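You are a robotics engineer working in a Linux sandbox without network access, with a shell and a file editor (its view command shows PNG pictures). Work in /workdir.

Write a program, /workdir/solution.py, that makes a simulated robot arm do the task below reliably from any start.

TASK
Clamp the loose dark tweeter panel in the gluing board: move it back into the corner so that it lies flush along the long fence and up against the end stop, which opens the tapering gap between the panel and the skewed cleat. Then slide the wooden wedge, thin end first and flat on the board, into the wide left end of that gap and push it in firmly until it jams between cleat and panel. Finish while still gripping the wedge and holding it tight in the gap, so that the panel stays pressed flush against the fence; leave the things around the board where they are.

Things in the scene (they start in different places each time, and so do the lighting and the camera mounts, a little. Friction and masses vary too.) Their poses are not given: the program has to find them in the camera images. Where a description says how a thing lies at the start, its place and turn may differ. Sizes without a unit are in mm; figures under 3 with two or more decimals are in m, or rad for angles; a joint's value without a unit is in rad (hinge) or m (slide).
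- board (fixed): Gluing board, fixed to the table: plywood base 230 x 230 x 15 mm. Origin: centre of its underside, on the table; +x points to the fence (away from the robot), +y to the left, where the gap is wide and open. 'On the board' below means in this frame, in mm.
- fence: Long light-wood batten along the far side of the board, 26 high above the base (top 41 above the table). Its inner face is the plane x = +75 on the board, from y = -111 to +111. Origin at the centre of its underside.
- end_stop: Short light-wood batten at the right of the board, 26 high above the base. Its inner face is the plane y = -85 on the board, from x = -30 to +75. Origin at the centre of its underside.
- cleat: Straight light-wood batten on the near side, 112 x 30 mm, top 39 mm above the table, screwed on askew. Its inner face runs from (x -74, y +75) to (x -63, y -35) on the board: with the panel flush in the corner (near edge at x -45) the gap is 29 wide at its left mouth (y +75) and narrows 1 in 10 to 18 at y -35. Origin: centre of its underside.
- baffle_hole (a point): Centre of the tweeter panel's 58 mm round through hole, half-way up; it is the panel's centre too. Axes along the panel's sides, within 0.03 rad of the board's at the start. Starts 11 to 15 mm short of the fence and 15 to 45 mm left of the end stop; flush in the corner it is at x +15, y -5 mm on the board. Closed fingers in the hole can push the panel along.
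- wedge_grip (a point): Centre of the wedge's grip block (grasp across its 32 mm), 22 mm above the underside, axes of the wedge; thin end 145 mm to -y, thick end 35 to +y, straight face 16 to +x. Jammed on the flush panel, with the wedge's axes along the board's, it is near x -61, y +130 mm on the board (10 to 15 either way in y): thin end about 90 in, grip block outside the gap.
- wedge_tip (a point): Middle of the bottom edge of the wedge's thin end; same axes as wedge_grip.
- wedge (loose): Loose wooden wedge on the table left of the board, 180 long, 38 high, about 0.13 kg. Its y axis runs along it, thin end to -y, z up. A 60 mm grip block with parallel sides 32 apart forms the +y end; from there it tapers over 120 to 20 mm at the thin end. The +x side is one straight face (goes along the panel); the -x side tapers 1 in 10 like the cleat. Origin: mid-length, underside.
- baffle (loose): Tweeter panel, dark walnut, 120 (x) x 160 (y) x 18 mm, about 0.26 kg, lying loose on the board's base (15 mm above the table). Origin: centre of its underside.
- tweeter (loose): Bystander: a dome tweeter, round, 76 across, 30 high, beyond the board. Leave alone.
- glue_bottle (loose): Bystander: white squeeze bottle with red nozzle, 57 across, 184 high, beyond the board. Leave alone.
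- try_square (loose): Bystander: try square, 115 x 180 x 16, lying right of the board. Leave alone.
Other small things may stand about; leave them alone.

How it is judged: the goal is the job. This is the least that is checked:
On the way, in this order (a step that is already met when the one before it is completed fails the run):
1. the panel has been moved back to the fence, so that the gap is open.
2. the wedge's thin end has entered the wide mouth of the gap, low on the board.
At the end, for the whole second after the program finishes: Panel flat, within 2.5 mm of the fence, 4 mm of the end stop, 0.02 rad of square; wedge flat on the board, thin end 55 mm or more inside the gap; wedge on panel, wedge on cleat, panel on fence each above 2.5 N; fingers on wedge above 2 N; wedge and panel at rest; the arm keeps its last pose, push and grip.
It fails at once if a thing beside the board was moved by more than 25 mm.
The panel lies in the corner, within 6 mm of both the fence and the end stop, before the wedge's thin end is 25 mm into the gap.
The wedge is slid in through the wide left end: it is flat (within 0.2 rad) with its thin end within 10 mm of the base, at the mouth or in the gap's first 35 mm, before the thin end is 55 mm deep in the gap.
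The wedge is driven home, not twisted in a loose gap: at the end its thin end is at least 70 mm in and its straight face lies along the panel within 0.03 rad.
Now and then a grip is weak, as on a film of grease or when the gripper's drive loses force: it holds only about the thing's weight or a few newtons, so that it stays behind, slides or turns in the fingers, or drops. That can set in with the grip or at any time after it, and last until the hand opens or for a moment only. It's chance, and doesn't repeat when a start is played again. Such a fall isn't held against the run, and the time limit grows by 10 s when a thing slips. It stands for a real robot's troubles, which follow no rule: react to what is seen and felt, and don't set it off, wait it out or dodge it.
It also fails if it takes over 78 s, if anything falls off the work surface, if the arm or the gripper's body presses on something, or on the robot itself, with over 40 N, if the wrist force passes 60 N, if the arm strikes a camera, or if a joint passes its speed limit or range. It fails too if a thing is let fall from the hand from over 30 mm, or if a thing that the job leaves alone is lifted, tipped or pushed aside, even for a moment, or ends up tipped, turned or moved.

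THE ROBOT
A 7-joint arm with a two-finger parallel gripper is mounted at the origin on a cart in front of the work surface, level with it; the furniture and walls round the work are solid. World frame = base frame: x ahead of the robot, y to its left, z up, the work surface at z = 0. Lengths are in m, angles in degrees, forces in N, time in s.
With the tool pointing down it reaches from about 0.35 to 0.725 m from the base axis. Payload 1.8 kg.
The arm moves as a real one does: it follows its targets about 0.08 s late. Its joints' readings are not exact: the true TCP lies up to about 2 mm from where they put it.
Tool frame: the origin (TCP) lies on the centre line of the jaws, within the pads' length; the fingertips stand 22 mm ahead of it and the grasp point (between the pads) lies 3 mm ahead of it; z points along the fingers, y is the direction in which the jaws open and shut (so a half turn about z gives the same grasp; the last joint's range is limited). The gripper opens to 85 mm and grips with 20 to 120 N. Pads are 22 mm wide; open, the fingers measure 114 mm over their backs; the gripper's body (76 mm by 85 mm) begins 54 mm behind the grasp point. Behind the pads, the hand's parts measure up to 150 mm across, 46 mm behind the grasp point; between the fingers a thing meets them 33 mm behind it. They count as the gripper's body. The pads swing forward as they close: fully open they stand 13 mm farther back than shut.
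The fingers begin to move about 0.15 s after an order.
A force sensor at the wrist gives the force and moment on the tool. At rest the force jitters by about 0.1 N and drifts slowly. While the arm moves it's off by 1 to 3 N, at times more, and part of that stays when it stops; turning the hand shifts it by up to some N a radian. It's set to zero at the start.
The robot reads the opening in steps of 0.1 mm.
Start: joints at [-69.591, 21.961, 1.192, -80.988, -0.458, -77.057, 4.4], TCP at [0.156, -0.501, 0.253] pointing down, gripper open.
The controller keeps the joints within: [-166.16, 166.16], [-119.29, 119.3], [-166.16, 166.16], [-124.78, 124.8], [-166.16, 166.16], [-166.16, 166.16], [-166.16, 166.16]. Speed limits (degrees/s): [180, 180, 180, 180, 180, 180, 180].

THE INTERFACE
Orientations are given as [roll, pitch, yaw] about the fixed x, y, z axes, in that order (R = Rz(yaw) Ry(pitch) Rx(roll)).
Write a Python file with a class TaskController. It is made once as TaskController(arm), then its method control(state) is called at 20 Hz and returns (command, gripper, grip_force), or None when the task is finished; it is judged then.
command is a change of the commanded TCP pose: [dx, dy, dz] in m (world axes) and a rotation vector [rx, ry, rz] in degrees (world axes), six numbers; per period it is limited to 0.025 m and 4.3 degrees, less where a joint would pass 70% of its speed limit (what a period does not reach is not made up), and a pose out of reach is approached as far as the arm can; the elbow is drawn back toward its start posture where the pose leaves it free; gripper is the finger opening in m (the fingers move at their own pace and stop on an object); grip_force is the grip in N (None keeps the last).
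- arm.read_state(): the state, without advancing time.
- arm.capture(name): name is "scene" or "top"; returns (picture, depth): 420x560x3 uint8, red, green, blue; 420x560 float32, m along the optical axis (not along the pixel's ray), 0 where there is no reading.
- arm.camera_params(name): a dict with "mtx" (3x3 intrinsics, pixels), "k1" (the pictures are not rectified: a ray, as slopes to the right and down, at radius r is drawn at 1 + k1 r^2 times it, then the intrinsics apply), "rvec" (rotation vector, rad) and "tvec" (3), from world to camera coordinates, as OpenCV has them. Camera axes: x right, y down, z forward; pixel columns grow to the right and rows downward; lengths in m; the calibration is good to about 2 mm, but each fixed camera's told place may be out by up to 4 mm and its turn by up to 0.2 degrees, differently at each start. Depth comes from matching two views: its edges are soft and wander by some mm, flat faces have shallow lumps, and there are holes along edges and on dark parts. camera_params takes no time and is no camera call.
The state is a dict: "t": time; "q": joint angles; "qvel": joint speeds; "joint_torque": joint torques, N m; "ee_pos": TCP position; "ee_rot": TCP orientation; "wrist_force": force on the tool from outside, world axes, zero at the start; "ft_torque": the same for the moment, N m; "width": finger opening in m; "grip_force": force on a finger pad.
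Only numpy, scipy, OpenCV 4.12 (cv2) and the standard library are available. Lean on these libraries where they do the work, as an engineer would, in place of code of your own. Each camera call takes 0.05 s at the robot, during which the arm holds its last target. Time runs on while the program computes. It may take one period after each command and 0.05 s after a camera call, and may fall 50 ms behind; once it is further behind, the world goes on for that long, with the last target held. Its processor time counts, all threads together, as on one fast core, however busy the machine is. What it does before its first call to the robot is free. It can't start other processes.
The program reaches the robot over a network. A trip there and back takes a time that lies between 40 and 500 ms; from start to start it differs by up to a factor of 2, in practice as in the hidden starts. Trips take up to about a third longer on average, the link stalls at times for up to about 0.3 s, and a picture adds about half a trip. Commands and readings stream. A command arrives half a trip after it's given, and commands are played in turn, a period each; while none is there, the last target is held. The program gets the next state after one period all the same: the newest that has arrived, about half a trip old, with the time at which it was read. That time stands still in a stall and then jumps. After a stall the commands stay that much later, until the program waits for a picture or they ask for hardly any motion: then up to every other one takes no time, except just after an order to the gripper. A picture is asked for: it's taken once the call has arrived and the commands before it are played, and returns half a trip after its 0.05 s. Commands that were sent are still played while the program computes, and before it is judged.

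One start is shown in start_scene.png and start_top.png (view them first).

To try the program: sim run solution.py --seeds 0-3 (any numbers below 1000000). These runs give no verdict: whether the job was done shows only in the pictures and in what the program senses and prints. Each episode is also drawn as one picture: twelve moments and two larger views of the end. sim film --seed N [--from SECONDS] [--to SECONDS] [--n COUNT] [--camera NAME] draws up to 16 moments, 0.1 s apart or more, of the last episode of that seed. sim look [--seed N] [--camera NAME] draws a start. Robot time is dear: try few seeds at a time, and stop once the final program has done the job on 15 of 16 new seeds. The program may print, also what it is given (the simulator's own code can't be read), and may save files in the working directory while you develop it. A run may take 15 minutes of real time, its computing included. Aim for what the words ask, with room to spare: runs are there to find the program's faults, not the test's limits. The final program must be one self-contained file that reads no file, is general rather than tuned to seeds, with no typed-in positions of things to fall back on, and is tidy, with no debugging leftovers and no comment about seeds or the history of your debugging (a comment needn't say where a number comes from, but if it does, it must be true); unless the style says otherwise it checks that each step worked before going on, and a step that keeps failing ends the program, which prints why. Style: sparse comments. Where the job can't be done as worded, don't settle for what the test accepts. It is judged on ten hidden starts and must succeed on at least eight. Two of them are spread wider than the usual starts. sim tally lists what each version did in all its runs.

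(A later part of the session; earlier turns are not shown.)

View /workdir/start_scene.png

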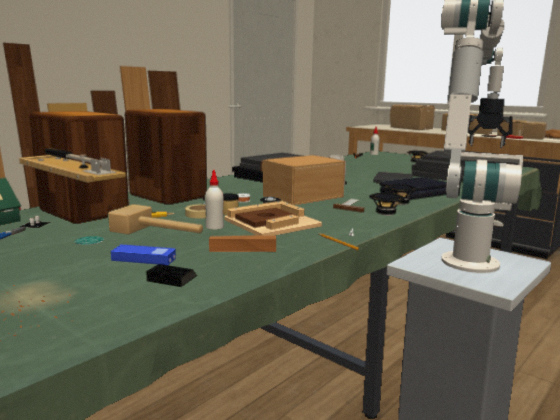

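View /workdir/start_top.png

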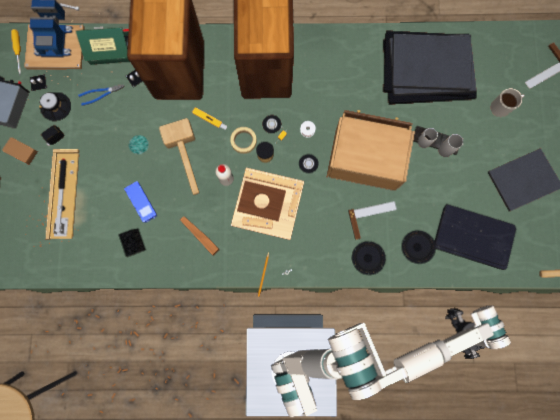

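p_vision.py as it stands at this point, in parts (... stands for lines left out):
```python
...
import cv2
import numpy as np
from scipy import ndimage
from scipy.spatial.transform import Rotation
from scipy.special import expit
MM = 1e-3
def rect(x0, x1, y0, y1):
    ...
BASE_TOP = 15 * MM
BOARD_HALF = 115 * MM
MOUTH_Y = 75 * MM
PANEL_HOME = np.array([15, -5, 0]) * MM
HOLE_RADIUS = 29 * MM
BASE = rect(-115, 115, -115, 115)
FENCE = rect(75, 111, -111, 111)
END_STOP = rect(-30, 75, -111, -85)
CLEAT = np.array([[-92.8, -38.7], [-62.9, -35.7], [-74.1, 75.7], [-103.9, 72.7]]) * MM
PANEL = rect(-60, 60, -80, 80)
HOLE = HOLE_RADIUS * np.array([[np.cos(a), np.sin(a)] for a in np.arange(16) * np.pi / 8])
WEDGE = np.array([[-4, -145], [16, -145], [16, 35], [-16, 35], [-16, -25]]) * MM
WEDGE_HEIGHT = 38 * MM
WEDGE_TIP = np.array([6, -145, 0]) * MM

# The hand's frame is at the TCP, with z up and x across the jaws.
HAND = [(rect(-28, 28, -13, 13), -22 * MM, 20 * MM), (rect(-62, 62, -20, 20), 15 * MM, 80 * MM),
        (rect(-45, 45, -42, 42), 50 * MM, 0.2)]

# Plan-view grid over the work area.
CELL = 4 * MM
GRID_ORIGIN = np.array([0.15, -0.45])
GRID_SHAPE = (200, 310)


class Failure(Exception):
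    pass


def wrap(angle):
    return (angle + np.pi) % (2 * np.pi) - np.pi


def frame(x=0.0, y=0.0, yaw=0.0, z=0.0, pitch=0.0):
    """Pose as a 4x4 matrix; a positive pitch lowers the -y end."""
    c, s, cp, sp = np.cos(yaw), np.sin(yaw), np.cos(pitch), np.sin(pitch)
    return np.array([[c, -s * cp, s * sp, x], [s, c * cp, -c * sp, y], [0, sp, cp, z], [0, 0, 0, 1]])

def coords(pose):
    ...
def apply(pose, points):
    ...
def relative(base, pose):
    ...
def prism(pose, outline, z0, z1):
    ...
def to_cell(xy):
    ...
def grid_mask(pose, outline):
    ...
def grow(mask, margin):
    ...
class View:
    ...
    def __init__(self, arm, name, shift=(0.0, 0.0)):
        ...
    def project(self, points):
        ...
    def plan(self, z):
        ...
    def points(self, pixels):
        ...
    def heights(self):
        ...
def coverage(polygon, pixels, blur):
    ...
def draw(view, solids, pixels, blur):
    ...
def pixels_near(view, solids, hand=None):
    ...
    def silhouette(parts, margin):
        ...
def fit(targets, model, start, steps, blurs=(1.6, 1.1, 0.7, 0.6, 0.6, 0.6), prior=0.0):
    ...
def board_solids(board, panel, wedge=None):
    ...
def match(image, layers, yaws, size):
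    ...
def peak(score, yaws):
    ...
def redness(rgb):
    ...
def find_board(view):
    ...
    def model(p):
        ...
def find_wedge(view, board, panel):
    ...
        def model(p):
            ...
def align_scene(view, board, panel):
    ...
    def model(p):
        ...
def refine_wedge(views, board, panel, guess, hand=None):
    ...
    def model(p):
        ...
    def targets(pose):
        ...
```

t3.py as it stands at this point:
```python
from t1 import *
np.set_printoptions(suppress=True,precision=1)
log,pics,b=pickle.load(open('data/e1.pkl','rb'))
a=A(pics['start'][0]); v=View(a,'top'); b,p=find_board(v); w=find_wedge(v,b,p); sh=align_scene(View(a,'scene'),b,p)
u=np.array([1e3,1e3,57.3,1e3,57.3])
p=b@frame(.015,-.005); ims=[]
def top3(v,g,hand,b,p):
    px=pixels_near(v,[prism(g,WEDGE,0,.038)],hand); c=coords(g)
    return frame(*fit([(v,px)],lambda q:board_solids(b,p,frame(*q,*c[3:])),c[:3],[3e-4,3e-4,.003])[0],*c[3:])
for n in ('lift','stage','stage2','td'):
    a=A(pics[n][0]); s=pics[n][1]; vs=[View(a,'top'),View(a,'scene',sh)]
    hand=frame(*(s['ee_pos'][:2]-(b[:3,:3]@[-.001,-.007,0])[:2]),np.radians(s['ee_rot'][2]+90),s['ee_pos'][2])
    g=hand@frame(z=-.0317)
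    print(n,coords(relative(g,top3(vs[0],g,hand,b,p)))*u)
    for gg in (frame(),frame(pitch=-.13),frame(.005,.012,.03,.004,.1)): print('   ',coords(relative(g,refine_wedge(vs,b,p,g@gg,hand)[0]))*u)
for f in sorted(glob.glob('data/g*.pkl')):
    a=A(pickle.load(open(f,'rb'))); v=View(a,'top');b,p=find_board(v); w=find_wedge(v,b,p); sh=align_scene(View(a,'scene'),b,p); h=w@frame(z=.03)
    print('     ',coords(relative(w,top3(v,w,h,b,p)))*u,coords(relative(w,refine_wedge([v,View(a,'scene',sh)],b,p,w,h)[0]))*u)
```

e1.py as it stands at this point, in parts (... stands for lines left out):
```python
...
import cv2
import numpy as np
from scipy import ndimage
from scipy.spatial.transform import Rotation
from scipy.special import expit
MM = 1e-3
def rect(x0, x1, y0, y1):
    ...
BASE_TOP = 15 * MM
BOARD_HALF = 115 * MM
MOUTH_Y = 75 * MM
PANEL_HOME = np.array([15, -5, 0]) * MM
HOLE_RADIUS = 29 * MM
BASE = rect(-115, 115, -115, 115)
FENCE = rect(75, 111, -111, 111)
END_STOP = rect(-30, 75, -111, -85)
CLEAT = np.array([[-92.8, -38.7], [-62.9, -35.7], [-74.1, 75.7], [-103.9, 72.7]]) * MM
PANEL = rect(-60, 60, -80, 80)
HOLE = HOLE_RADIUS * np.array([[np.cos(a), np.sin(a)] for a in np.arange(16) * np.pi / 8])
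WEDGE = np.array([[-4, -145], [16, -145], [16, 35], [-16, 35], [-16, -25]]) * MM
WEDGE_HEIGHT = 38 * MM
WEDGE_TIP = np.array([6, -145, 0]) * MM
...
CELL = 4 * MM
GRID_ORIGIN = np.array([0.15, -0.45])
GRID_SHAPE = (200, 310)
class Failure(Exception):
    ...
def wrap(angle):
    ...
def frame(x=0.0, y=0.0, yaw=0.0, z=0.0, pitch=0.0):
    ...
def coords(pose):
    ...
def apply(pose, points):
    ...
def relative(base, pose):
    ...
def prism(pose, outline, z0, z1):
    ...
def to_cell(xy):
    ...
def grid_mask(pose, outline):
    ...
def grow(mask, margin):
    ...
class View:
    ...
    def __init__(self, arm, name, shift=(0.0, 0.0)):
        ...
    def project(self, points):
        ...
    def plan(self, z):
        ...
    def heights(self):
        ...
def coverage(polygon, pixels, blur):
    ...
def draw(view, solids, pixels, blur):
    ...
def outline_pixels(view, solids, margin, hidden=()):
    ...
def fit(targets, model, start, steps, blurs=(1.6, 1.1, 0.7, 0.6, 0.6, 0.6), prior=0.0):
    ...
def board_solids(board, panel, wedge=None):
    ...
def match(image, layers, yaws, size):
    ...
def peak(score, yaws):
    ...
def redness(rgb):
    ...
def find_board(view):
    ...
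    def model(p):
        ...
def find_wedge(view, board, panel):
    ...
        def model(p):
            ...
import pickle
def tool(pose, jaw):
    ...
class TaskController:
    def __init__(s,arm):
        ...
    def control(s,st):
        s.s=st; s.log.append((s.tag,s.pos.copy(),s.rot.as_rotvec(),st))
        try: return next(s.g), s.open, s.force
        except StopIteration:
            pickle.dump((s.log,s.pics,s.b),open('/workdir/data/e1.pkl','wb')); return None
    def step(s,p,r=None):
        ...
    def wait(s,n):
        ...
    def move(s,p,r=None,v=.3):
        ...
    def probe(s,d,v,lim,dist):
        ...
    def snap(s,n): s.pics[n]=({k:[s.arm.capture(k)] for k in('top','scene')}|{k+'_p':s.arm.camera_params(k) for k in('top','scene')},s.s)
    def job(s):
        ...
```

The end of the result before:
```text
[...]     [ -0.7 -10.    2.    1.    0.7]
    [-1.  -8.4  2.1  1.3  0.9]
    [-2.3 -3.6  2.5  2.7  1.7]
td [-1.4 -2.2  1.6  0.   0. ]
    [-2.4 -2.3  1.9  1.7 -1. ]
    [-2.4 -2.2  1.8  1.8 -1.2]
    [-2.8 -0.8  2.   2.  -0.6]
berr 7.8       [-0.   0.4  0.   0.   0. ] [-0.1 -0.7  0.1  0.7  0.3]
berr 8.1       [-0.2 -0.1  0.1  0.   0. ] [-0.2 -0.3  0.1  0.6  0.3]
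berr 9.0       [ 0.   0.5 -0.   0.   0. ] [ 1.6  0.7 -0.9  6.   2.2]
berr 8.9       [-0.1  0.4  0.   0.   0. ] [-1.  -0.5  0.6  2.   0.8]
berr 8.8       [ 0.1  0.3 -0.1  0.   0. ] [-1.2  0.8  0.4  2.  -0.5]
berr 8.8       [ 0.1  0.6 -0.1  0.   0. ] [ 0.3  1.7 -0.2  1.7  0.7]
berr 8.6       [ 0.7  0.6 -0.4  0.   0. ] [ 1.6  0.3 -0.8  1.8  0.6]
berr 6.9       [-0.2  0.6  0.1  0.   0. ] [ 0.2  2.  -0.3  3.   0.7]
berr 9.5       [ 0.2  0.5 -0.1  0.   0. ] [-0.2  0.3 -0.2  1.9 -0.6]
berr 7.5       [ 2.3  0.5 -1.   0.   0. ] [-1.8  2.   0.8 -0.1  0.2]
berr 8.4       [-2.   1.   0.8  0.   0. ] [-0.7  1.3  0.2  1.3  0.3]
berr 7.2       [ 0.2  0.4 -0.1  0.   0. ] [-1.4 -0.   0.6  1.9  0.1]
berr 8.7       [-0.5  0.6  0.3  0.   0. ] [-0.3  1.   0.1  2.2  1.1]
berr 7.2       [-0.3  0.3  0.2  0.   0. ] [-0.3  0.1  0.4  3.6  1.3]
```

```bash
cd /workdir; cat > p_ctrl.py <<'E'


def refine_panel(view, board, guess, hand, wedge=None):
    def model(p):
        return board_solids(board, frame(*p), wedge)

    pixels = pixels_near(view, [prism(guess, PANEL, BASE_TOP, 33 * MM)], hand)
    return frame(*fit([(view, pixels)], model, coords(guess)[:3], [0.3 * MM, 0.3 * MM, 0.003], prior=3)[0])


def is_seated(board, panel):
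    x, y, yaw = coords(relative(board, panel))[:3]
    return np.abs([x, y] - PANEL_HOME[:2]).max() < 3.5 * MM and abs(yaw) < 0.025


def tip_depth(board, wedge):
    return MOUTH_Y - apply(relative(board, wedge), WEDGE_TIP)[1]


def lane(depth, z):
    """Wedge pose on the board that centres it in the gap with its tip at the depth."""
    slack = 0.1 * (JAM_DEPTH - np.clip(depth, 0, JAM_DEPTH))
    return frame(-61 * MM - slack / 2, MOUTH_Y - depth - WEDGE_TIP[1], 0, z)


def twist(xy, yaw):
    """Roughly the last joint's angle for a hand at xy."""
    return wrap(np.arctan2(xy[1], xy[0]) + np.pi / 2 - yaw)


def unwound(hand):
    """Coordinates of a hand pose, with the yaw on the turn that the last joint can reach."""
    place = coords(hand)
    place[2] = np.arctan2(place[1], place[0]) + np.pi / 2 - twist(place[:2], place[2])
    return place


def bezier(start, via, end, share):
    return (1 - share) ** 2 * start + 2 * share * (1 - share) * via + share ** 2 * end


class Surroundings:
    """Heights of everything on the table but the wedge."""

    def __init__(self, view, board, wedge):
        height, plan = view.heights(), view.plan(0)
        table = np.median(plan[np.abs(height) < 6 * MM], axis=0)
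        tint = np.log((plan + 10) / (table + 10))
        things = (np.ptp(tint, axis=2) > 0.3) | (np.abs(tint.mean(2)) > 0.4) | (np.abs(height) > 18 * MM)
        self.height = np.where(things, np.maximum(height, 10 * MM), 0)
        self.height[grow(grid_mask(wedge, WEDGE), 14 * MM)] = 0
        self.height[grow(grid_mask(board, BASE), 12 * MM)] = 0
        self.height[grid_mask(board, BASE)] = 12 * MM
        self.height[grid_mask(board, rect(-104, 111, -111, 75)) | grid_mask(board, FENCE)] = 41 * MM
        self.clearance = ndimage.distance_transform_edt(self.height == 0) * CELL
        self.below_wedge = ndimage.maximum_filter(self.height, 7)
        self.below_hand = ndimage.maximum_filter(self.height, 41)

    @staticmethod
    def at(grid, xy):
        return ndimage.map_coordinates(grid, np.moveaxis(to_cell(xy), -1, 0), order=0, mode="nearest")

    def travel_height(self, start, end):
        return np.clip(self.at(self.below_hand, np.linspace(start, end, 30)).max() + 0.045, 0.1, 0.25)

    def plan_carry(self, wedge, goal):
        """Grasp turn, curve control point and height of a low carry that stays over bare table."""
        share = np.linspace(0, 1, 30)[:, None, None]
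        outline = np.array([complex(x, y) for x in (-14, 16) for y in range(-145, 36, 20)] + [-32, 32]) * MM
        spread = np.linspace(-0.25, 0.25, 11)
        options = []
        for turn in (0, np.pi):
            start, end = (unwound(pose @ frame(yaw=turn))[:3] for pose in (wedge, goal))
            sweep = end[2] - start[2]
            vias = (start + end) / 2 + [[x, y, f * sweep] for x in spread for y in spread for f in (-0.5, 0, 0.5)]
            path = bezier(start, vias, end, share)
            swept = path[..., :1] + 1j * path[..., 1:2] + np.exp(1j * (path[..., 2:] - turn)) * outline
            swept = np.stack([swept.real, swept.imag], -1)
            lift = np.maximum(self.at(self.below_wedge, swept).max((0, 2)) + 12 * MM, CARRY_HEIGHT)
            lift = np.maximum(lift, self.at(self.below_hand, path).max(0) - 0.045)
            reach = np.hypot(path[..., 0], path[..., 1])
            cost = (10 * np.exp(-self.at(self.clearance, swept).min(2) / 0.015).mean(0) + 100 * lift
                    + 3 * np.linalg.norm(np.diff(path[..., :2], axis=0), axis=2).sum(0) + 0.7 * abs(sweep)
                    + 500 * np.maximum(np.abs(reach - 0.535).max(0) - 0.175, 0)
                    + 100 * max(max(abs(twist(p[:2], p[2])) for p in (start, end)) > MAX_TWIST, 0))
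            best = np.argmin(cost)
            options.append((cost[best], turn, vias[best], lift[best]))
        return min(options, key=lambda option: option[0])[1:]


class TaskController:
    """Runs the job as a generator that yields one pose change per period.

    Things are kept in the top camera's coordinates; self.offset takes those to the robot's.
    """

    def __init__(self, arm):
        self.arm = arm
        self.state = arm.read_state()
        self.fresh = True
        self.offset = np.zeros(3)
        self.target = self.hand()
        self.opening = 0.0
        self.held = None
        self.steps = self.job()

    def control(self, state):
        self.fresh = state["t"] > self.state["t"]
        self.state = state
        try:
            return next(self.steps), self.opening, GRIP_FORCE
        except StopIteration:
            print("Done: the wedge is jammed and held.")
        except Failure as reason:
            print(f"Stopped: {reason}.")
        return None

    # Sensing and motion

    def hand(self):
        pose = np.eye(4)
        pose[:3, :3] = Rotation.from_euler("xyz", self.state["ee_rot"], degrees=True).as_matrix() @ TOOL_TO_HAND
        pose[:3, 3] = self.state["ee_pos"] - self.offset
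        return pose

    def wrench(self):
        """Force, and moment about the TCP."""
        force = np.array(self.state["wrist_force"])
        return np.r_[force, self.state["ft_torque"] + np.cross(SENSOR_ABOVE_TCP * self.hand()[:3, 2], force)]

    def command(self, pose):
        turn = Rotation.from_matrix(pose[:3, :3] @ self.target[:3, :3].T).as_rotvec(degrees=True)
        change = np.r_[pose[:3, 3] - self.target[:3, 3], turn]
        self.target = pose
        return change

    def hold(self, readings):
        """Keep still for some new readings; returns their mean wrench."""
        wrenches = []
        while len(wrenches) < readings:
            yield np.zeros(6)
            if self.fresh:
                wrenches.append(self.wrench())
        return np.mean(wrenches, axis=0)

    def check_grip(self):
        if self.held is not None and abs(self.state["width"] - self.grip_width) > 2.5 * MM:
            raise Slip("the wedge has left the pads")

    def move(self, goal, speed=0.35, via=None):
        start, end = unwound(self.target), unwound(goal)
        middle = (start + end) / 2
        if via is not None:
            middle[:3] = via
        rate = 2 * np.abs([middle - start, end - middle])
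        duration = max(np.linalg.norm(rate[:, [0, 1, 3]], axis=1).max() / speed,
                       rate[:, 2].max() / TURN_SPEED, rate[:, 4].max() / 0.4)
        count = int(np.pi / 2 * duration / PERIOD) + 4
        resting = self.wrench()[:3]
        for i in range(1, count + 1):
            self.check_grip()
            if np.linalg.norm(self.wrench()[:3] - resting) > 25:
                yield self.command(frame(*coords(self.hand())))
                raise (Failure if self.held is None else Slip)("the hand ran into something")
            yield self.command(frame(*bezier(start, middle, end, (1 - np.cos(np.pi * i / count)) / 2)))

    def settle(self):
        """Wait for the arm to arrive, making up any motion that the controller dropped."""
        goal = self.target
        for _ in range(3):
            for _ in range(24):
                yield from self.hold(1)
                error = relative(goal, self.hand())
                if (np.linalg.norm(error[:3, 3]) < 2 * MM
                        and Rotation.from_matrix(error[:3, :3]).magnitude() < 0.012):
                    return
            self.target = self.hand()
            yield from self.move(goal, 0.1)
        if np.linalg.norm(error[:3, 3]) > 8 * MM:
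            raise Failure("the arm can't reach its target")

    def shifted(self, vector):
        pose = self.target.copy()
        pose[:3, 3] += vector
        return pose

    def travel(self, goal):
        """Go over everything on the way to the goal."""
        height = self.surroundings.travel_height(self.target[:2, 3], goal[:2, 3])
        if self.target[2, 3] < height - 5 * MM:
            yield from self.move(self.shifted([0, 0, height - self.target[2, 3]]), 0.25)
        above = goal.copy()
        above[2, 3] = max(height, goal[2, 3])
        yield from self.move(above)
        if above[2, 3] > goal[2, 3]:
            yield from self.move(goal, 0.25)

    def probe(self, direction, distance, speed, limit, resting):
        """Advance until the resistance stays above the limit; returns whether it did."""
        for _ in range(int(distance / speed / PERIOD)):
            yield self.command(self.shifted(direction * speed * PERIOD))
            if not self.fresh:
                yield from self.hold(1)
            if (resting - self.wrench())[:3] @ direction > limit:
                if (resting - (yield from self.hold(4)))[:3] @ direction > 0.8 * limit:
                    return True
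        return False

    def look(self):
        return [View(self.arm, "top"), View(self.arm, "scene", self.scene_shift)]

    # The panel

    def enter_hole(self, yaw):
        for nudge in np.array([[0, 0], [11, 0], [0, 11], [-11, 0], [0, -11]]) * MM:
            x, y = self.panel[:2, 3] + nudge
            above = frame(x, y, yaw, 63 * MM)
            yield from (self.move(above, 0.1) if nudge.any() else self.travel(above))
            yield from self.settle()
            resting = yield from self.hold(3)
            if not (yield from self.probe(DOWN, 21 * MM, 0.018, 5, resting)):
                return resting
            yield from self.move(above, 0.1)
        raise Failure("the fingers can't get into the panel's hole")

    def push_panel(self, direction, hole, resting):
        """Push the panel until it stops with its hole at the given place, and calibrate on that."""
        distance = (hole - self.target[:3, 3]) @ direction + HOLE_RADIUS + 20 * MM
        if not (yield from self.probe(direction, distance, 0.022, 6, resting)):
            raise Failure("the panel met no stop where the camera saw one")
        corners = prism(self.hand(), FINGERTIPS, -12 * MM, 0)[0] - hole
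        across = np.clip(corners @ np.cross(direction, DOWN), -25 * MM, 25 * MM)
        error = direction * np.max(corners @ direction - np.sqrt(HOLE_RADIUS ** 2 - across ** 2))
        self.offset = self.offset + error
        self.target = self.shifted(-error)

    def seat_panel(self, yaw):
        self.opening = 0.0
        resting = yield from self.enter_hole(yaw)
        to_fence, to_stop = self.board[:3, 0], -self.board[:3, 1]
        home = apply(self.board, PANEL_HOME)
        at_fence = self.panel[:3, 3] + to_fence * ((home - self.panel[:3, 3]) @ to_fence)
        # Each push starts a little off centre, so that it also keeps the panel on the other stop.
        pushes = [(to_fence, at_fence, at_fence + 5 * MM * to_fence + 5 * MM * to_stop),
                  (to_stop, home, home + 8 * MM * to_fence + 1 * MM * to_stop),
                  (to_fence, home, home + 1 * MM * to_fence + 8 * MM * to_stop),
                  (to_stop, home, home)]
        for direction, hole, then in pushes:
            yield from self.push_panel(direction, hole, resting)
            yield from self.move(frame(*then[:2], yaw, self.target[2, 3]), 0.08)
        yield from self.hold(5)
        self.panel = self.board @ frame(*PANEL_HOME[:2])

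    # The wedge

    def staging_depth(self):
        """Tip depth at which the wedge waits: short of the board, where the arm reaches that far."""
        for depth in np.arange(-53, -13, 5) * MM:
            if np.hypot(*(self.board @ lane(depth, 0))[:2, 3]) < MAX_REACH:
                break
        return depth

    def in_lane(self, wedge):
        depth = tip_depth(self.board, wedge)
        x, _, yaw = coords(relative(self.board @ lane(depth, 0), wedge))[:3]
        return depth > -35 * MM and abs(x - yaw * WEDGE_TIP[1]) < 15 * MM and abs(yaw) < 0.15

    def plan(self, wedge):
        return self.surroundings.plan_carry(wedge, self.board @ lane(self.staging_depth(), 0))

    def hand_for(self, pose_on_board):
        return self.board @ pose_on_board @ np.linalg.inv(self.held)

    def held_on_board(self):
        return relative(self.board, self.hand() @ self.held)

    def hover(self, wedge, turn):
        above = wedge @ frame(yaw=turn, z=GRASP_HEIGHT + 50 * MM)
        yield from self.move(self.shifted([0, 0, max(0.09 - self.target[2, 3], 0)]), 0.2)
        self.opening = OPEN_WIDTH
        yield from self.travel(above)
        yield from self.settle()

    def grasp(self, wedge, turn):
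        """Close on the grip block; returns the wrench of the empty hand."""
        empty = yield from self.hold(4)
        down = -wedge[:3, 2]
        yield from self.move(self.shifted(down * 16 * MM), 0.15)
        if (yield from self.probe(down, 34 * MM, 0.03, 7, empty)):
            yield from self.move(self.shifted(self.hand()[:3, 3] - self.target[:3, 3] - 3 * MM * down), 0.05)
            if relative(wedge, self.target)[2, 3] > 50 * MM:
                raise Slip("the fingers landed on something")
        yield from self.settle()
        _, along, _, height, pitch = coords(relative(self.hand() @ frame(yaw=turn), wedge))
        self.opening = 0.0
        for _ in range(30):
            yield from self.hold(1)
            if self.state["grip_force"] > 0.8 * GRIP_FORCE:
                break
        yield from self.hold(2)
        self.grip_width = self.state["width"]
        if abs(self.grip_width - 31.5 * MM) > 3 * MM:
            raise Slip(f"the fingers closed to {self.grip_width / MM:.0f} mm, not on the grip block")
        self.held = frame(yaw=turn) @ frame(0, along, 0, height, pitch)
        return empty

    def carry(self, wedge, empty, via, height):
        lifted = frame(*coords(wedge)[:3], max(height, wedge[2, 3] + 10 * MM))
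        if abs(coords(wedge)[4]) > 0 or wedge[2, 3] > 0:
            lifted[2, 3] = max(lifted[2, 3], apply(wedge, WEDGE_TIP)[2] + 10 * MM)
        yield from self.move(lifted @ np.linalg.inv(self.held), 0.1)
        yield from self.hold(5)
        load = (yield from self.hold(5)) - empty
        about_sensor = load[3:] + np.cross(SENSOR_ABOVE_TCP * DOWN, load[:3])
        if about_sensor @ wedge[:3, 0] < 0.02:
            raise Slip("the wedge did not come up with the hand")
        yield from self.move(self.hand_for(lane(self.staging_depth(), height)), 0.2, via)

    def sight_held(self):
        """Check the wedge's seat in the hand against the pictures and take over its place in plan."""
        yield from self.settle()
        yield from self.hold(3)
        views = self.look()
        yield from self.hold(1)
        hand = self.hand()
        expected = hand @ self.held
        seen, error = refine_wedge(views, self.board, self.panel, expected, hand)
        moved = relative(expected, seen)
        x, y, yaw, _, pitch = coords(moved)
        if (error > MAX_MISMATCH or max(abs(x), abs(y)) > 11 * MM or max(abs(yaw), abs(pitch)) > 0.07
                or abs(apply(moved, WEDGE_TIP)[2]) > 6 * MM):
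            raise Slip("the wedge has moved in the hand")
        seen = refine_in_plan(views[0], self.board, self.panel, expected @ frame(x, y, yaw), hand)
        self.held = relative(hand, seen)

    def touch_down(self, depth):
        """Lay the tip on the board; returns the wrench in free air."""
        yield from self.move(self.hand_for(lane(depth, (self.target @ self.held)[2, 3])), 0.1)
        yield from self.move(self.hand_for(lane(depth, BASE_TOP + 6 * MM)), 0.1)
        yield from self.settle()
        resting = yield from self.hold(5)
        if not (yield from self.probe(DOWN, 12 * MM, 0.006, 1.0, resting)):
            raise Slip("the wedge's tip gave way on the board")
        return resting

    def slide_in(self, resting):
        """Slide along the gap and push home, yielding sideways; False if the tip catches early."""
        place = coords(relative(self.board, self.target @ self.held))
        axes = self.board[:3, :3]
        pushed = []
        for _ in range(int(16 / PERIOD)):
            if not self.fresh:
                yield from self.hold(1)
            self.check_grip()
            force, moment = (self.wrench() - resting).reshape(2, 3) @ axes
            pose = self.held_on_board()
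            x, _, yaw, z, pitch = coords(pose)
            depth = MOUTH_Y - apply(pose, WEDGE_TIP)[1]
            if depth > JAM_DEPTH + 22 * MM:
                raise Slip("the fingers slid along the wedge")
            if depth < 55 * MM and force[1] > 9:
                return False
            pushed = pushed + [depth] if force[1] > 0.9 * PUSH_FORCE else []
            if len(pushed) > 10 and pushed[-1] - pushed[-10] < 0.4 * MM:
                return True
            speed = np.clip((PUSH_FORCE - force[1]) * 2 * MM, -0.01, 0.025 if 12 * MM < depth < 70 * MM else 0.018)
            free = np.clip((75 * MM - depth) / (25 * MM), 0, 1)
            sideways = free * (lane(depth, 0)[0, 3] - x + 0.05 * speed * (depth > 0)) + 0.6 * MM * force[0]
            upward = 0.6 * MM * (force[2] - SLIDE_LOAD) + 0.5 * (BASE_TOP - z)
            place += PERIOD * np.array([np.clip(sideways, -0.006, 0.006), -speed,
                                        np.clip(-free * yaw + 0.04 * moment[2], -0.03, 0.03),
                                        np.clip(upward, -0.004, 0.006), np.clip(-2 * pitch, -0.06, 0.06)])
            yield self.command(self.hand_for(frame(*place)))
        raise Slip("the push never came to a firm stop")

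    def insert(self, resting, lying_in_gap):
        if lying_in_gap:
            if not (yield from self.slide_in(resting)):
                raise Slip("the wedge caught in the gap")
            return resting
        for _ in range(3):
            yield from self.sight_held()
            depth = max(tip_depth(self.board, self.target @ self.held), -12 * MM)
            resting = yield from self.touch_down(depth)
            if (yield from self.slide_in(resting)):
                return resting
            yield from self.move(self.hand_for(lane(-15 * MM, CARRY_HEIGHT)), 0.06)
        raise Failure("the wedge keeps catching at the mouth of the gap")

    def verify(self, resting):
        views, hand = self.look(), self.hand()
        wedge, error = refine_wedge(views, self.board, self.panel, hand @ self.held, hand)
        _, _, yaw, _, pitch = coords(relative(self.board, wedge))
        depth = tip_depth(self.board, wedge)
        if error > MAX_MISMATCH or depth < 72 * MM or abs(yaw) > 0.05 or abs(pitch) > 0.08:
            raise Slip("the wedge is not seen lying home in the gap")
        if not is_seated(self.board, refine_panel(views[0], self.board, self.panel, hand, wedge)):
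            raise Failure("the wedge is in, but the panel is not seen flush in the corner")
        push = ((yield from self.hold(4)) - resting)[:3] @ self.board[:3, 1]
        self.check_grip()
        if push < 0.6 * PUSH_FORCE or self.state["grip_force"] < 0.25 * GRIP_FORCE:
            raise Slip("the grip has let up")
        print(f"Thin end {depth / MM:.0f} mm in, pushed with {push:.0f} N.")

    def let_go(self):
        """Put down what is left in the hand, open it and clear the top camera's view."""
        if self.held is not None:
            yield from self.move(frame(*coords(self.hand())), 0.1) if False else iter(())
            wedge = self.hand() @ self.held
            self.held = None
            yield from self.move(frame(*coords(self.hand())), 0.1)
            if tip_depth(self.board, wedge) < -40 * MM or not self.in_lane(wedge):
                resting = yield from self.hold(2)
                yield from self.probe(DOWN, wedge[2, 3] - 2 * MM, 0.025, 5, resting)
        self.opening = OPEN_WIDTH
        yield from self.hold(10)
        yield from self.move(self.shifted([0, 0, 0.07]), 0.2)
        yield from self.travel(frame(*PARKING[:2], coords(self.board)[2] + np.pi / 2, PARKING[2]))
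        yield from self.hold(4)

    def relocate(self):
        views = self.look()
        self.panel = refine_panel(views[0], self.board, self.panel, self.hand())
        wedge, error = refine_wedge(views, self.board, self.panel, find_wedge(views[0], self.board, self.panel))
        if error > MAX_MISMATCH:
            raise Failure("the wedge is not seen lying upright")
        x, y, yaw, z, pitch = coords(wedge)
        if abs(pitch) < 0.035:
            wedge = frame(x, y, yaw, BASE_TOP * round(z / BASE_TOP) if z < 22 * MM else z)
        return wedge

    def job(self):
        top = View(self.arm, "top")
        self.board, self.panel = find_board(top)
        self.scene_shift = align_scene(View(self.arm, "scene"), self.board, self.panel)
        wedge = find_wedge(top, self.board, self.panel)
        self.surroundings = Surroundings(top, self.board, wedge)
        yield from self.hold(3)
        self.target = self.hand()

        seated = False
        for attempt in range(4):
            if attempt:
                yield from self.let_go()
                wedge = self.relocate()
                seated = is_seated(self.board, self.panel)
            turn, via, height = self.plan(wedge)
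            for _ in range(3):
                if not seated:
                    if self.in_lane(wedge) and tip_depth(self.board, wedge) > 0:
                        break
                    board_yaw = coords(self.board)[2]
                    flipped = twist(wedge[:2, 3], coords(wedge)[2] + turn) < 0
                    yield from self.seat_panel(board_yaw + np.pi * flipped)
                yield from self.hover(wedge, turn)
                self.panel = refine_panel(View(self.arm, "top"), self.board, self.panel, self.hand())
                seated = is_seated(self.board, self.panel)
                if seated:
                    break
            if not seated:
                raise Failure("the panel won't stay in the corner")
            try:
                resting = yield from self.grasp(wedge, turn)
                depth = tip_depth(self.board, wedge)
                lying_in_gap = self.in_lane(wedge) and depth > 50 * MM and coords(wedge)[4] == 0
                if not self.in_lane(wedge):
                    yield from self.carry(wedge, resting, via, height)
                elif not lying_in_gap:
                    yield from self.move(self.hand_for(lane(depth, BASE_TOP + 6 * MM)), 0.05)
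                resting = yield from self.insert(resting, lying_in_gap)
                yield from self.verify(resting)
                return
            except Slip as reason:
                print(f"Starting over at {self.state['t']:.0f} s: {reason}.")
        raise Failure("the wedge could not be driven home in four tries")
E
sed -i '/if False else iter/d' p_ctrl.py
python3 - <<'E'
s=open('/workdir/p_vision.py').read()
s=s.replace('''# The hand's frame''','''JAM_DEPTH = 90 * MM

# The hand's frame''').replace("WEDGE_TIP = np.array([6, -145, 0]) * MM\n\nJAM","WEDGE_TIP = np.array([6, -145, 0]) * MM\nJAM")
s=s.replace('''
# Plan-view''','''FINGERTIPS = rect(-7.5, 7.5, -11, 11)
TOOL_TO_HAND = np.array([[0, -1, 0], [-1, 0, 0], [0, 0, -1]])
SENSOR_ABOVE_TCP = 0.165
DOWN = np.array([0, 0, -1.0])

PERIOD = 0.05
TURN_SPEED = np.radians(78)
MAX_TWIST = np.radians(150)
MAX_REACH = 0.715
PARKING = (0.36, -0.17, 0.2)
OPEN_WIDTH = 58 * MM
GRASP_HEIGHT = 30 * MM
CARRY_HEIGHT = 24 * MM
GRIP_FORCE = 80.0
SLIDE_LOAD = 1.5
PUSH_FORCE = 18.0
MAX_MISMATCH = 14.0

# Plan-view''')
s=s.replace('''class Failure(Exception):
    pass
''','''class Failure(Exception):
    """The job can't go on."""


class Slip(Exception):
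    """The wedge has to be let go and gripped anew."""
''')
s+='''

def refine_in_plan(view, board, panel, guess, hand):
    """Pose of the wedge near the guess, keeping the guess's height and tilt."""
    def model(p):
        return board_solids(board, panel, guess @ frame(*p))

    pixels = pixels_near(view, [prism(guess, WEDGE, 0, WEDGE_HEIGHT)], hand)
    return guess @ frame(*fit([(view, pixels)], model, np.zeros(3), [0.3 * MM, 0.3 * MM, 0.003], (1, 0.6, 0.6))[0])
'''
open('/workdir/p_vision.py','w').write(s)
E
cat p_vision.py p_ctrl.py > solution.py
cat > t4.py <<'E'
import pickle,glob,time
from solution import *
class A:
    def __init__(s,d): s.d=d
    def capture(s,n): return s.d[n][0]
    def camera_params(s,n): return s.d[n+'_p']
ims=[]
for f in sorted(glob.glob('data/g*.pkl')):
    v=View(A(pickle.load(open(f,'rb'))),'top'); b,p=find_board(v); w=find_wedge(v,b,p)
    t=time.process_time(); S=Surroundings(v,b,w); g=b@lane(-.053,0); turn,via,h=S.plan_carry(w,g)
    s,e=(unwound(q@frame(yaw=turn))[:3] for q in(w,g))
    print(f,turn,h.round(3),np.degrees([twist(s,s[2]),twist(e,e[2]),e[2]-s[2]]).round(),round(time.process_time()-t,2))
    im=cv2.applyColorMap(np.clip(S.height/.06*255,0,255).astype('u1'),cv2.COLORMAP_JET); im=cv2.resize(im,None,fx=2,fy=2,interpolation=0)
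    for k in np.linspace(0,1,9):
        q=bezier(s,via,e,k); c=to_cell(prism(frame(q[0],q[1],q[2]-turn),WEDGE,0,0)[0])[:,::-1]*2
        cv2.polylines(im,[c.astype('i4')],True,(255,255,255) if k else (0,255,0))
    ims.append(im[::-1,::-1][40:,:470])
ims+= [ims[0]*0]*2
cv2.imwrite('o.png',np.vstack([np.hstack(ims[i:i+4]) for i in range(0,16,4)]))
E
OMP_NUM_THREADS=1 python3 t4.py
python3 - <<'E'
import pickle,numpy as np
log,pics,b=pickle.load(open('/workdir/data/e1.pkl','rb'))
for t,p,r,s in log[:4]: print(s['t'],s['ee_pos'],s['ee_rot'])
for t,p,r,s in log[100:860:95]: print(s['q'].round(0),np.degrees(np.arctan2(p[1],p[0])).round(),s['ee_rot'][2].round())
E
```

View /workdir/o.png

```text
data/g00.pkl 3.141592653589793 0.024 [ -5. -44.  30.] 0.06
data/g01.pkl 0 0.024 [120. 132. -25.] 0.06
data/g02.pkl 3.141592653589793 0.024 [ 80. -64. 154.] 0.06
data/g03.pkl 3.141592653589793 0.024 [-29. -65.  35.] 0.06
data/g04.pkl 0 0.024 [ 67. 114. -51.] 0.06
data/g05.pkl 3.141592653589793 0.024 [-50. -59.   2.] 0.06
data/g06.pkl 0 0.024 [   8.  120. -108.] 0.06
data/g07.pkl 0 0.024 [127. 127.  -9.] 0.06
data/g08.pkl 0 0.024 [ 72. 121. -59.] 0.06
data/g09.pkl 0 0.024 [  -6.  132. -151.] 0.06
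data/g10.pkl 0 0.024 [ -51.  121. -185.] 0.06
data/g11.pkl 0 0.024 [108. 132. -36.] 0.06
data/g12.pkl 3.141592653589793 0.024 [-95. -66. -41.] 0.06
data/g13.pkl 3.141592653589793 0.024 [ 55. -43.  90.] 0.06
0.0 [ 0.15904482 -0.49886431  0.25148235] [-179.53579757    0.27046497  -72.36391938]
1.2083 [ 0.15904072 -0.49885981  0.25149488] [-179.53441733    0.26964084  -72.36555376]
1.2583 [ 0.15902536 -0.49887278  0.2515045 ] [-179.53720078    0.26785546  -72.36542893]
1.3083 [ 0.15898982 -0.49888316  0.25150635] [-179.54252731    0.26786997  -72.3652257 ]
[ 11.  37.  11. -84.  -8. -60.  99.] 15.0 -75.0
[ 16.  41.   3. -85.  -3. -54.  95.] 15.0 -75.0
[ 16.  44.   3. -80.  -3. -57.  95.] 15.0 -75.0
[ 13.  43.   3. -81.  -2. -56.  91.] 11.0 -75.0
[ 13.  43.   2. -81.  -3. -56.  91.] 11.0 -75.0
[ 11.  43.   3. -81.  -1. -56.  89.] 9.0 -75.0
[ 26.  38.   0. -79.  -0. -63. 116.] 27.0 -89.0
[ 44.  46.   1. -72.  -0. -62. 155.] 41.0 -110.0
```

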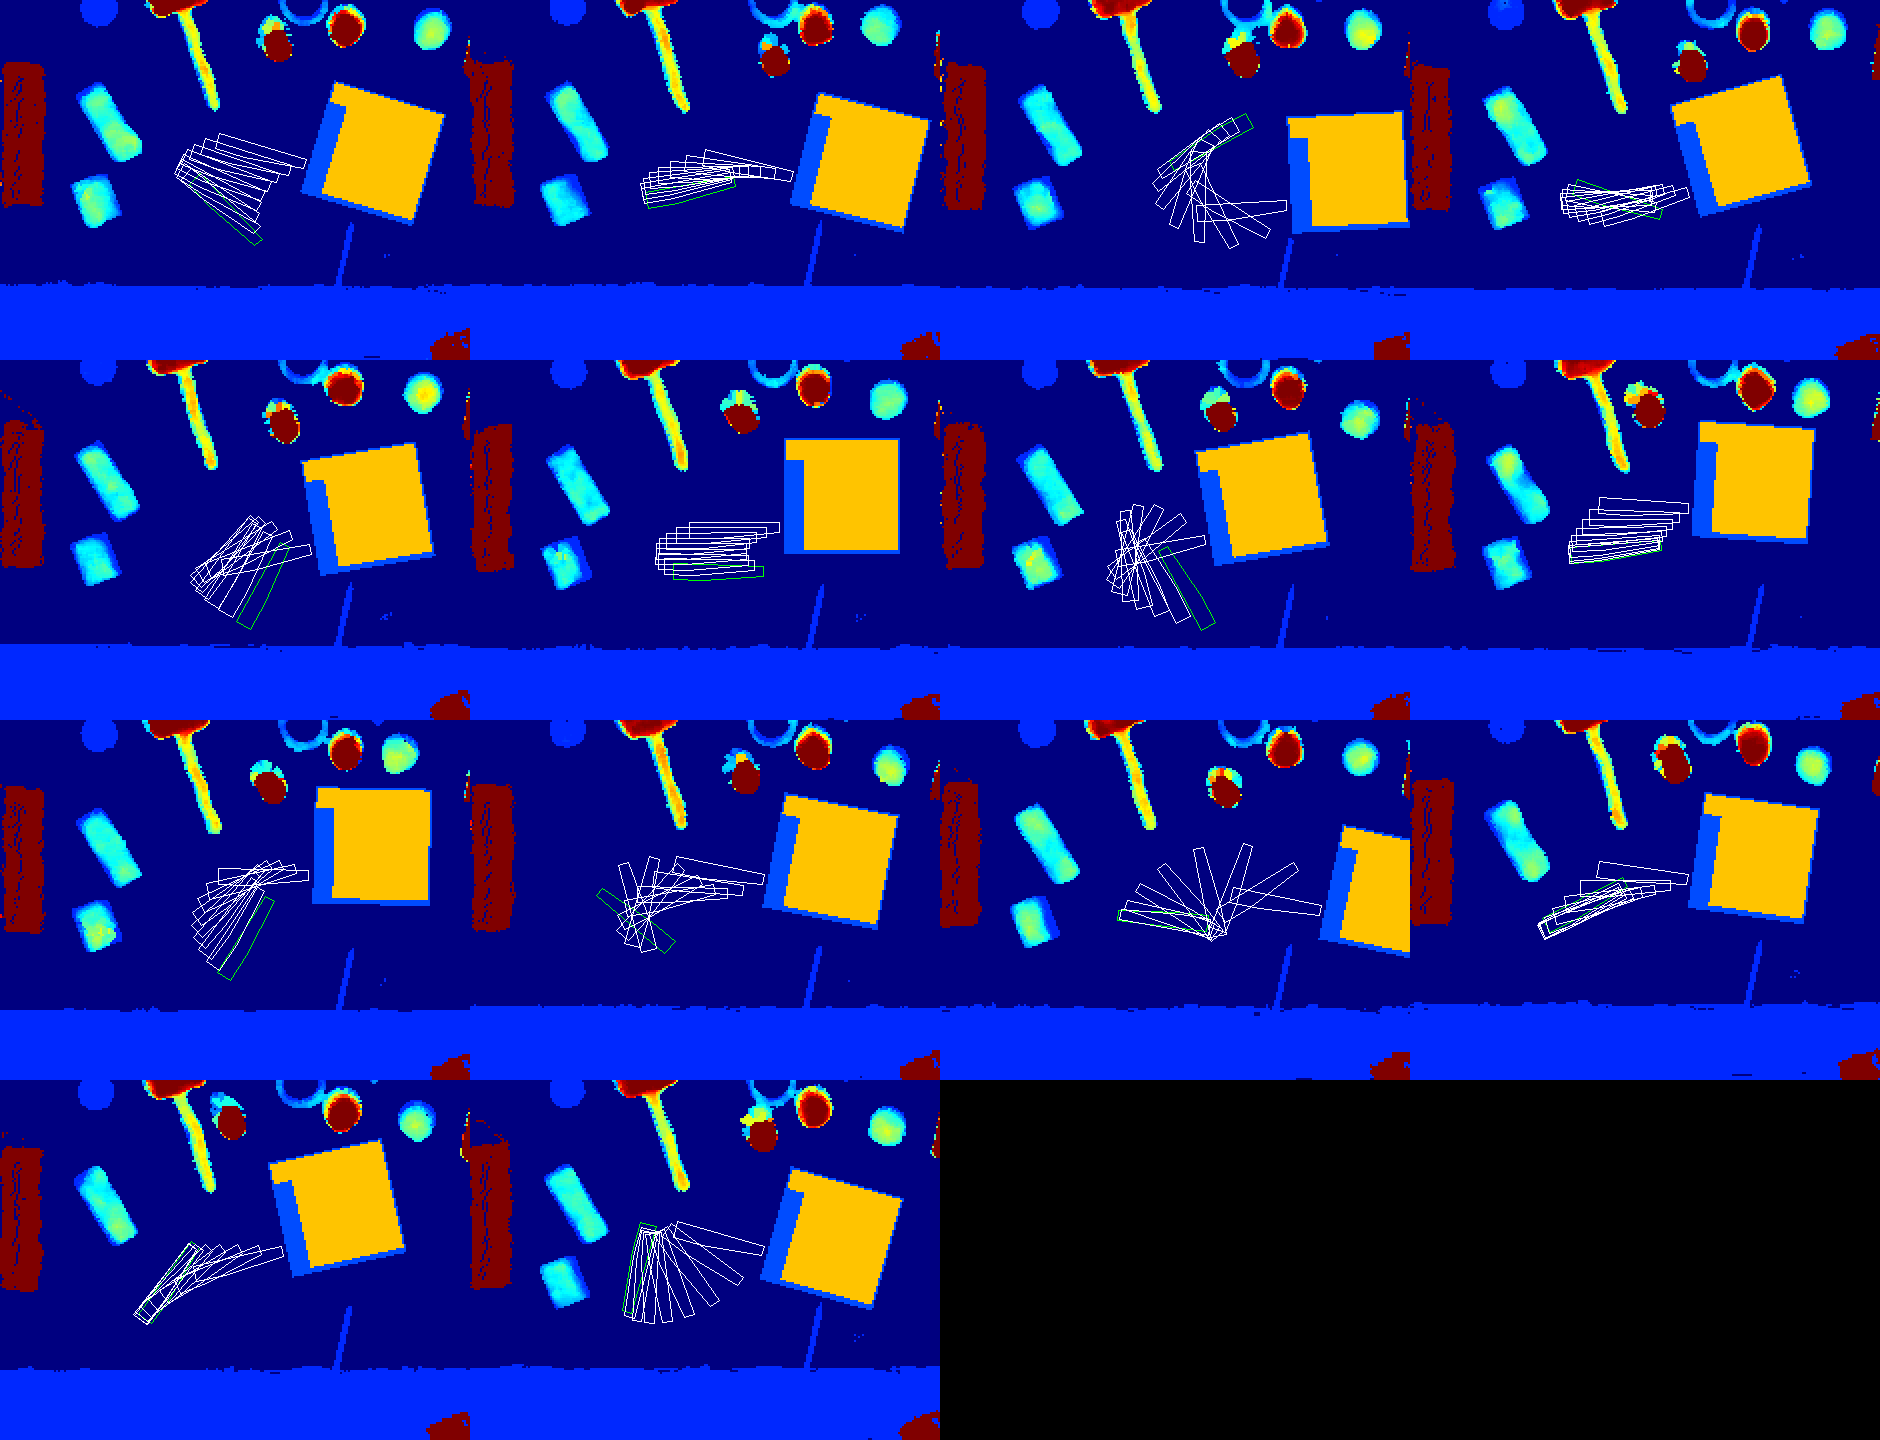

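```bash
cd /workdir; python3 - <<'E'
s=open('solution.py').read()
old=s[s.index("    def settle(self):"):s.index("    def shifted")]
new='''    def settle(self):
        """Wait for the arm to arrive, making up any motion that the controller dropped."""
        goal = self.target
        for _ in range(3):
            trail = []
            while len(trail) < 11 or (np.ptp(trail[-5:], axis=0).max() > 0.6 * MM and len(trail) < 30):
                yield from self.hold(1)
                error = relative(goal, self.hand())
                trail.append(np.r_[error[:3, 3], 0.15 * Rotation.from_matrix(error[:3, :3]).as_rotvec()])
                if np.linalg.norm(trail[-1]) < 2 * MM:
                    return
            self.target = self.hand()
            yield from self.move(goal, 0.1)
        if np.linalg.norm(trail[-1]) > 8 * MM:
            raise Failure("the arm can't reach its target")

'''
open('solution.py','w').write(s.replace(old,new))
E
cat > devtail.py <<'E'


import pickle, os, inspect
_Base = TaskController
_rw, _rp, _rip = refine_wedge, refine_panel, refine_in_plan
U = np.array([1e3, 1e3, 57.3, 1e3, 57.3])
np.set_printoptions(suppress=True, precision=1, linewidth=200)
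SHOTS = []
def refine_wedge(views, board, panel, guess, hand=None):
    r = _rw(views, board, panel, guess, hand)
    print(' wedge on board', coords(relative(board, r[0])) * U, 'vs guess', coords(relative(guess, r[0])) * U, 'err %.1f' % r[1])
    SHOTS.append((views, board, panel, guess, hand, r[0]))
    return r
def refine_in_plan(view, board, panel, guess, hand):
    r = _rip(view, board, panel, guess, hand); print('  plan', coords(relative(guess, r)) * U); return r
def refine_panel(view, board, *a):
    r = _rp(view, board, *a); print(' panel', (coords(relative(board, r)) * U)[:3]); return r
class TaskController(_Base):
    def __init__(s, arm):
        super().__init__(arm); s.log = []; s.last = None; s.marks = []
    def where(s):
        g, n = s.steps, []
        while inspect.isgenerator(g): n.append(g.gi_code.co_name); g = g.gi_yieldfrom
        return n[1:]
    def control(s, st):
        out = super().control(st); w = s.where()
        key = tuple(w[:2]) if w[:1] == ['insert'] else tuple(w[:1])
        if key != s.last: s.marks.append('%s@%.1f' % (key[-1] if key else '', st['t'])); s.last = key
        s.log.append((w, st, s.target, s.hand(), s.wrench(), s.held))
        if out is None:
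            print(' '.join(s.marks)); print('offset', s.offset * 1e3, 'board', coords(s.board) * U)
            name = '/workdir/data/r_%d.pkl' % round(s.board[0, 3] * 1e4); print(name)
            pickle.dump((s.log, s.board, [([v.__dict__ for v in x[0]],) + x[1:] for x in SHOTS]), open(name, 'wb'))
            return None
        return s.fault(out, w, st)
    def fault(s, out, w, st): return out
E
cat > l2.py <<'E'
import pickle,sys
from solution import *
np.set_printoptions(suppress=True,linewidth=220,precision=2)
log,b,shots=pickle.load(open(sys.argv[1],'rb')); R=b[:3,:3]; U=np.array([1e3,1e3,57.3,1e3,57.3]); t0,t1,k=map(float,sys.argv[2:5])
for w,s,tg,h,wr,held in [l for l in log if t0<=l[1]['t']<=t1][::int(k)]:
    H=np.eye(4) if held is None else held
    a=coords(relative(b,h@H))*U; c=coords(relative(b,tg@H))*U
    print('%-12s %.2f'%((w+['',''])[1][:5]+'/'+(w+[''])[-2 if w else 0][:5],s['t']),a.round(1),(c-a).round(1),(wr[:3]@R).round(1),wr[3:]@R,'%.1f %.0f'%(s['width']*1e3,s['grip_force']))
E
cat solution.py devtail.py > dev.py; sim run dev.py --seeds 1
```

```text
seed 1: ran (42.08 s, 1.52 s of it while the program computed)
  peaks (forces smoothed over 0.04 s; joint_speed as a share of its limit): {'wrist_N': 16.78, 'joint_speed': 0.34}
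  printed:
     panel [16.1 -5.4  0.1]
     wedge on board [-68.8 274.6   0.8  27.2   0.2] vs guess [-3.3  0.7  0.7  3.   0.2] err 4.8
      plan [ 1.1  0.4 -0.4  0.   0. ]
     wedge on board [-60.  129.5   0.7  18.7  -0.7] vs guess [-0.7  0.5  1.   3.4 -1. ] err 9.1
     panel [15.8 -5.4  0.4]
    Thin end 90 mm in, pushed with 17 N.
    Done: the wedge is jammed and held.
    hold@0.0 seat_panel@1.4 hover@18.9 grasp@21.9 carry@24.4 sight_held@27.6 touch_down@28.3 slide_in@31.7 verify@39.9 @40.7
    offset [ 0. -8.  0.] board [576.6 126.3  15.5   0.    0. ]
    /workdir/data/r_5766.pkl
seed 1 drawn, picture: /workdir/pics/film_16_1.png
1 run
```

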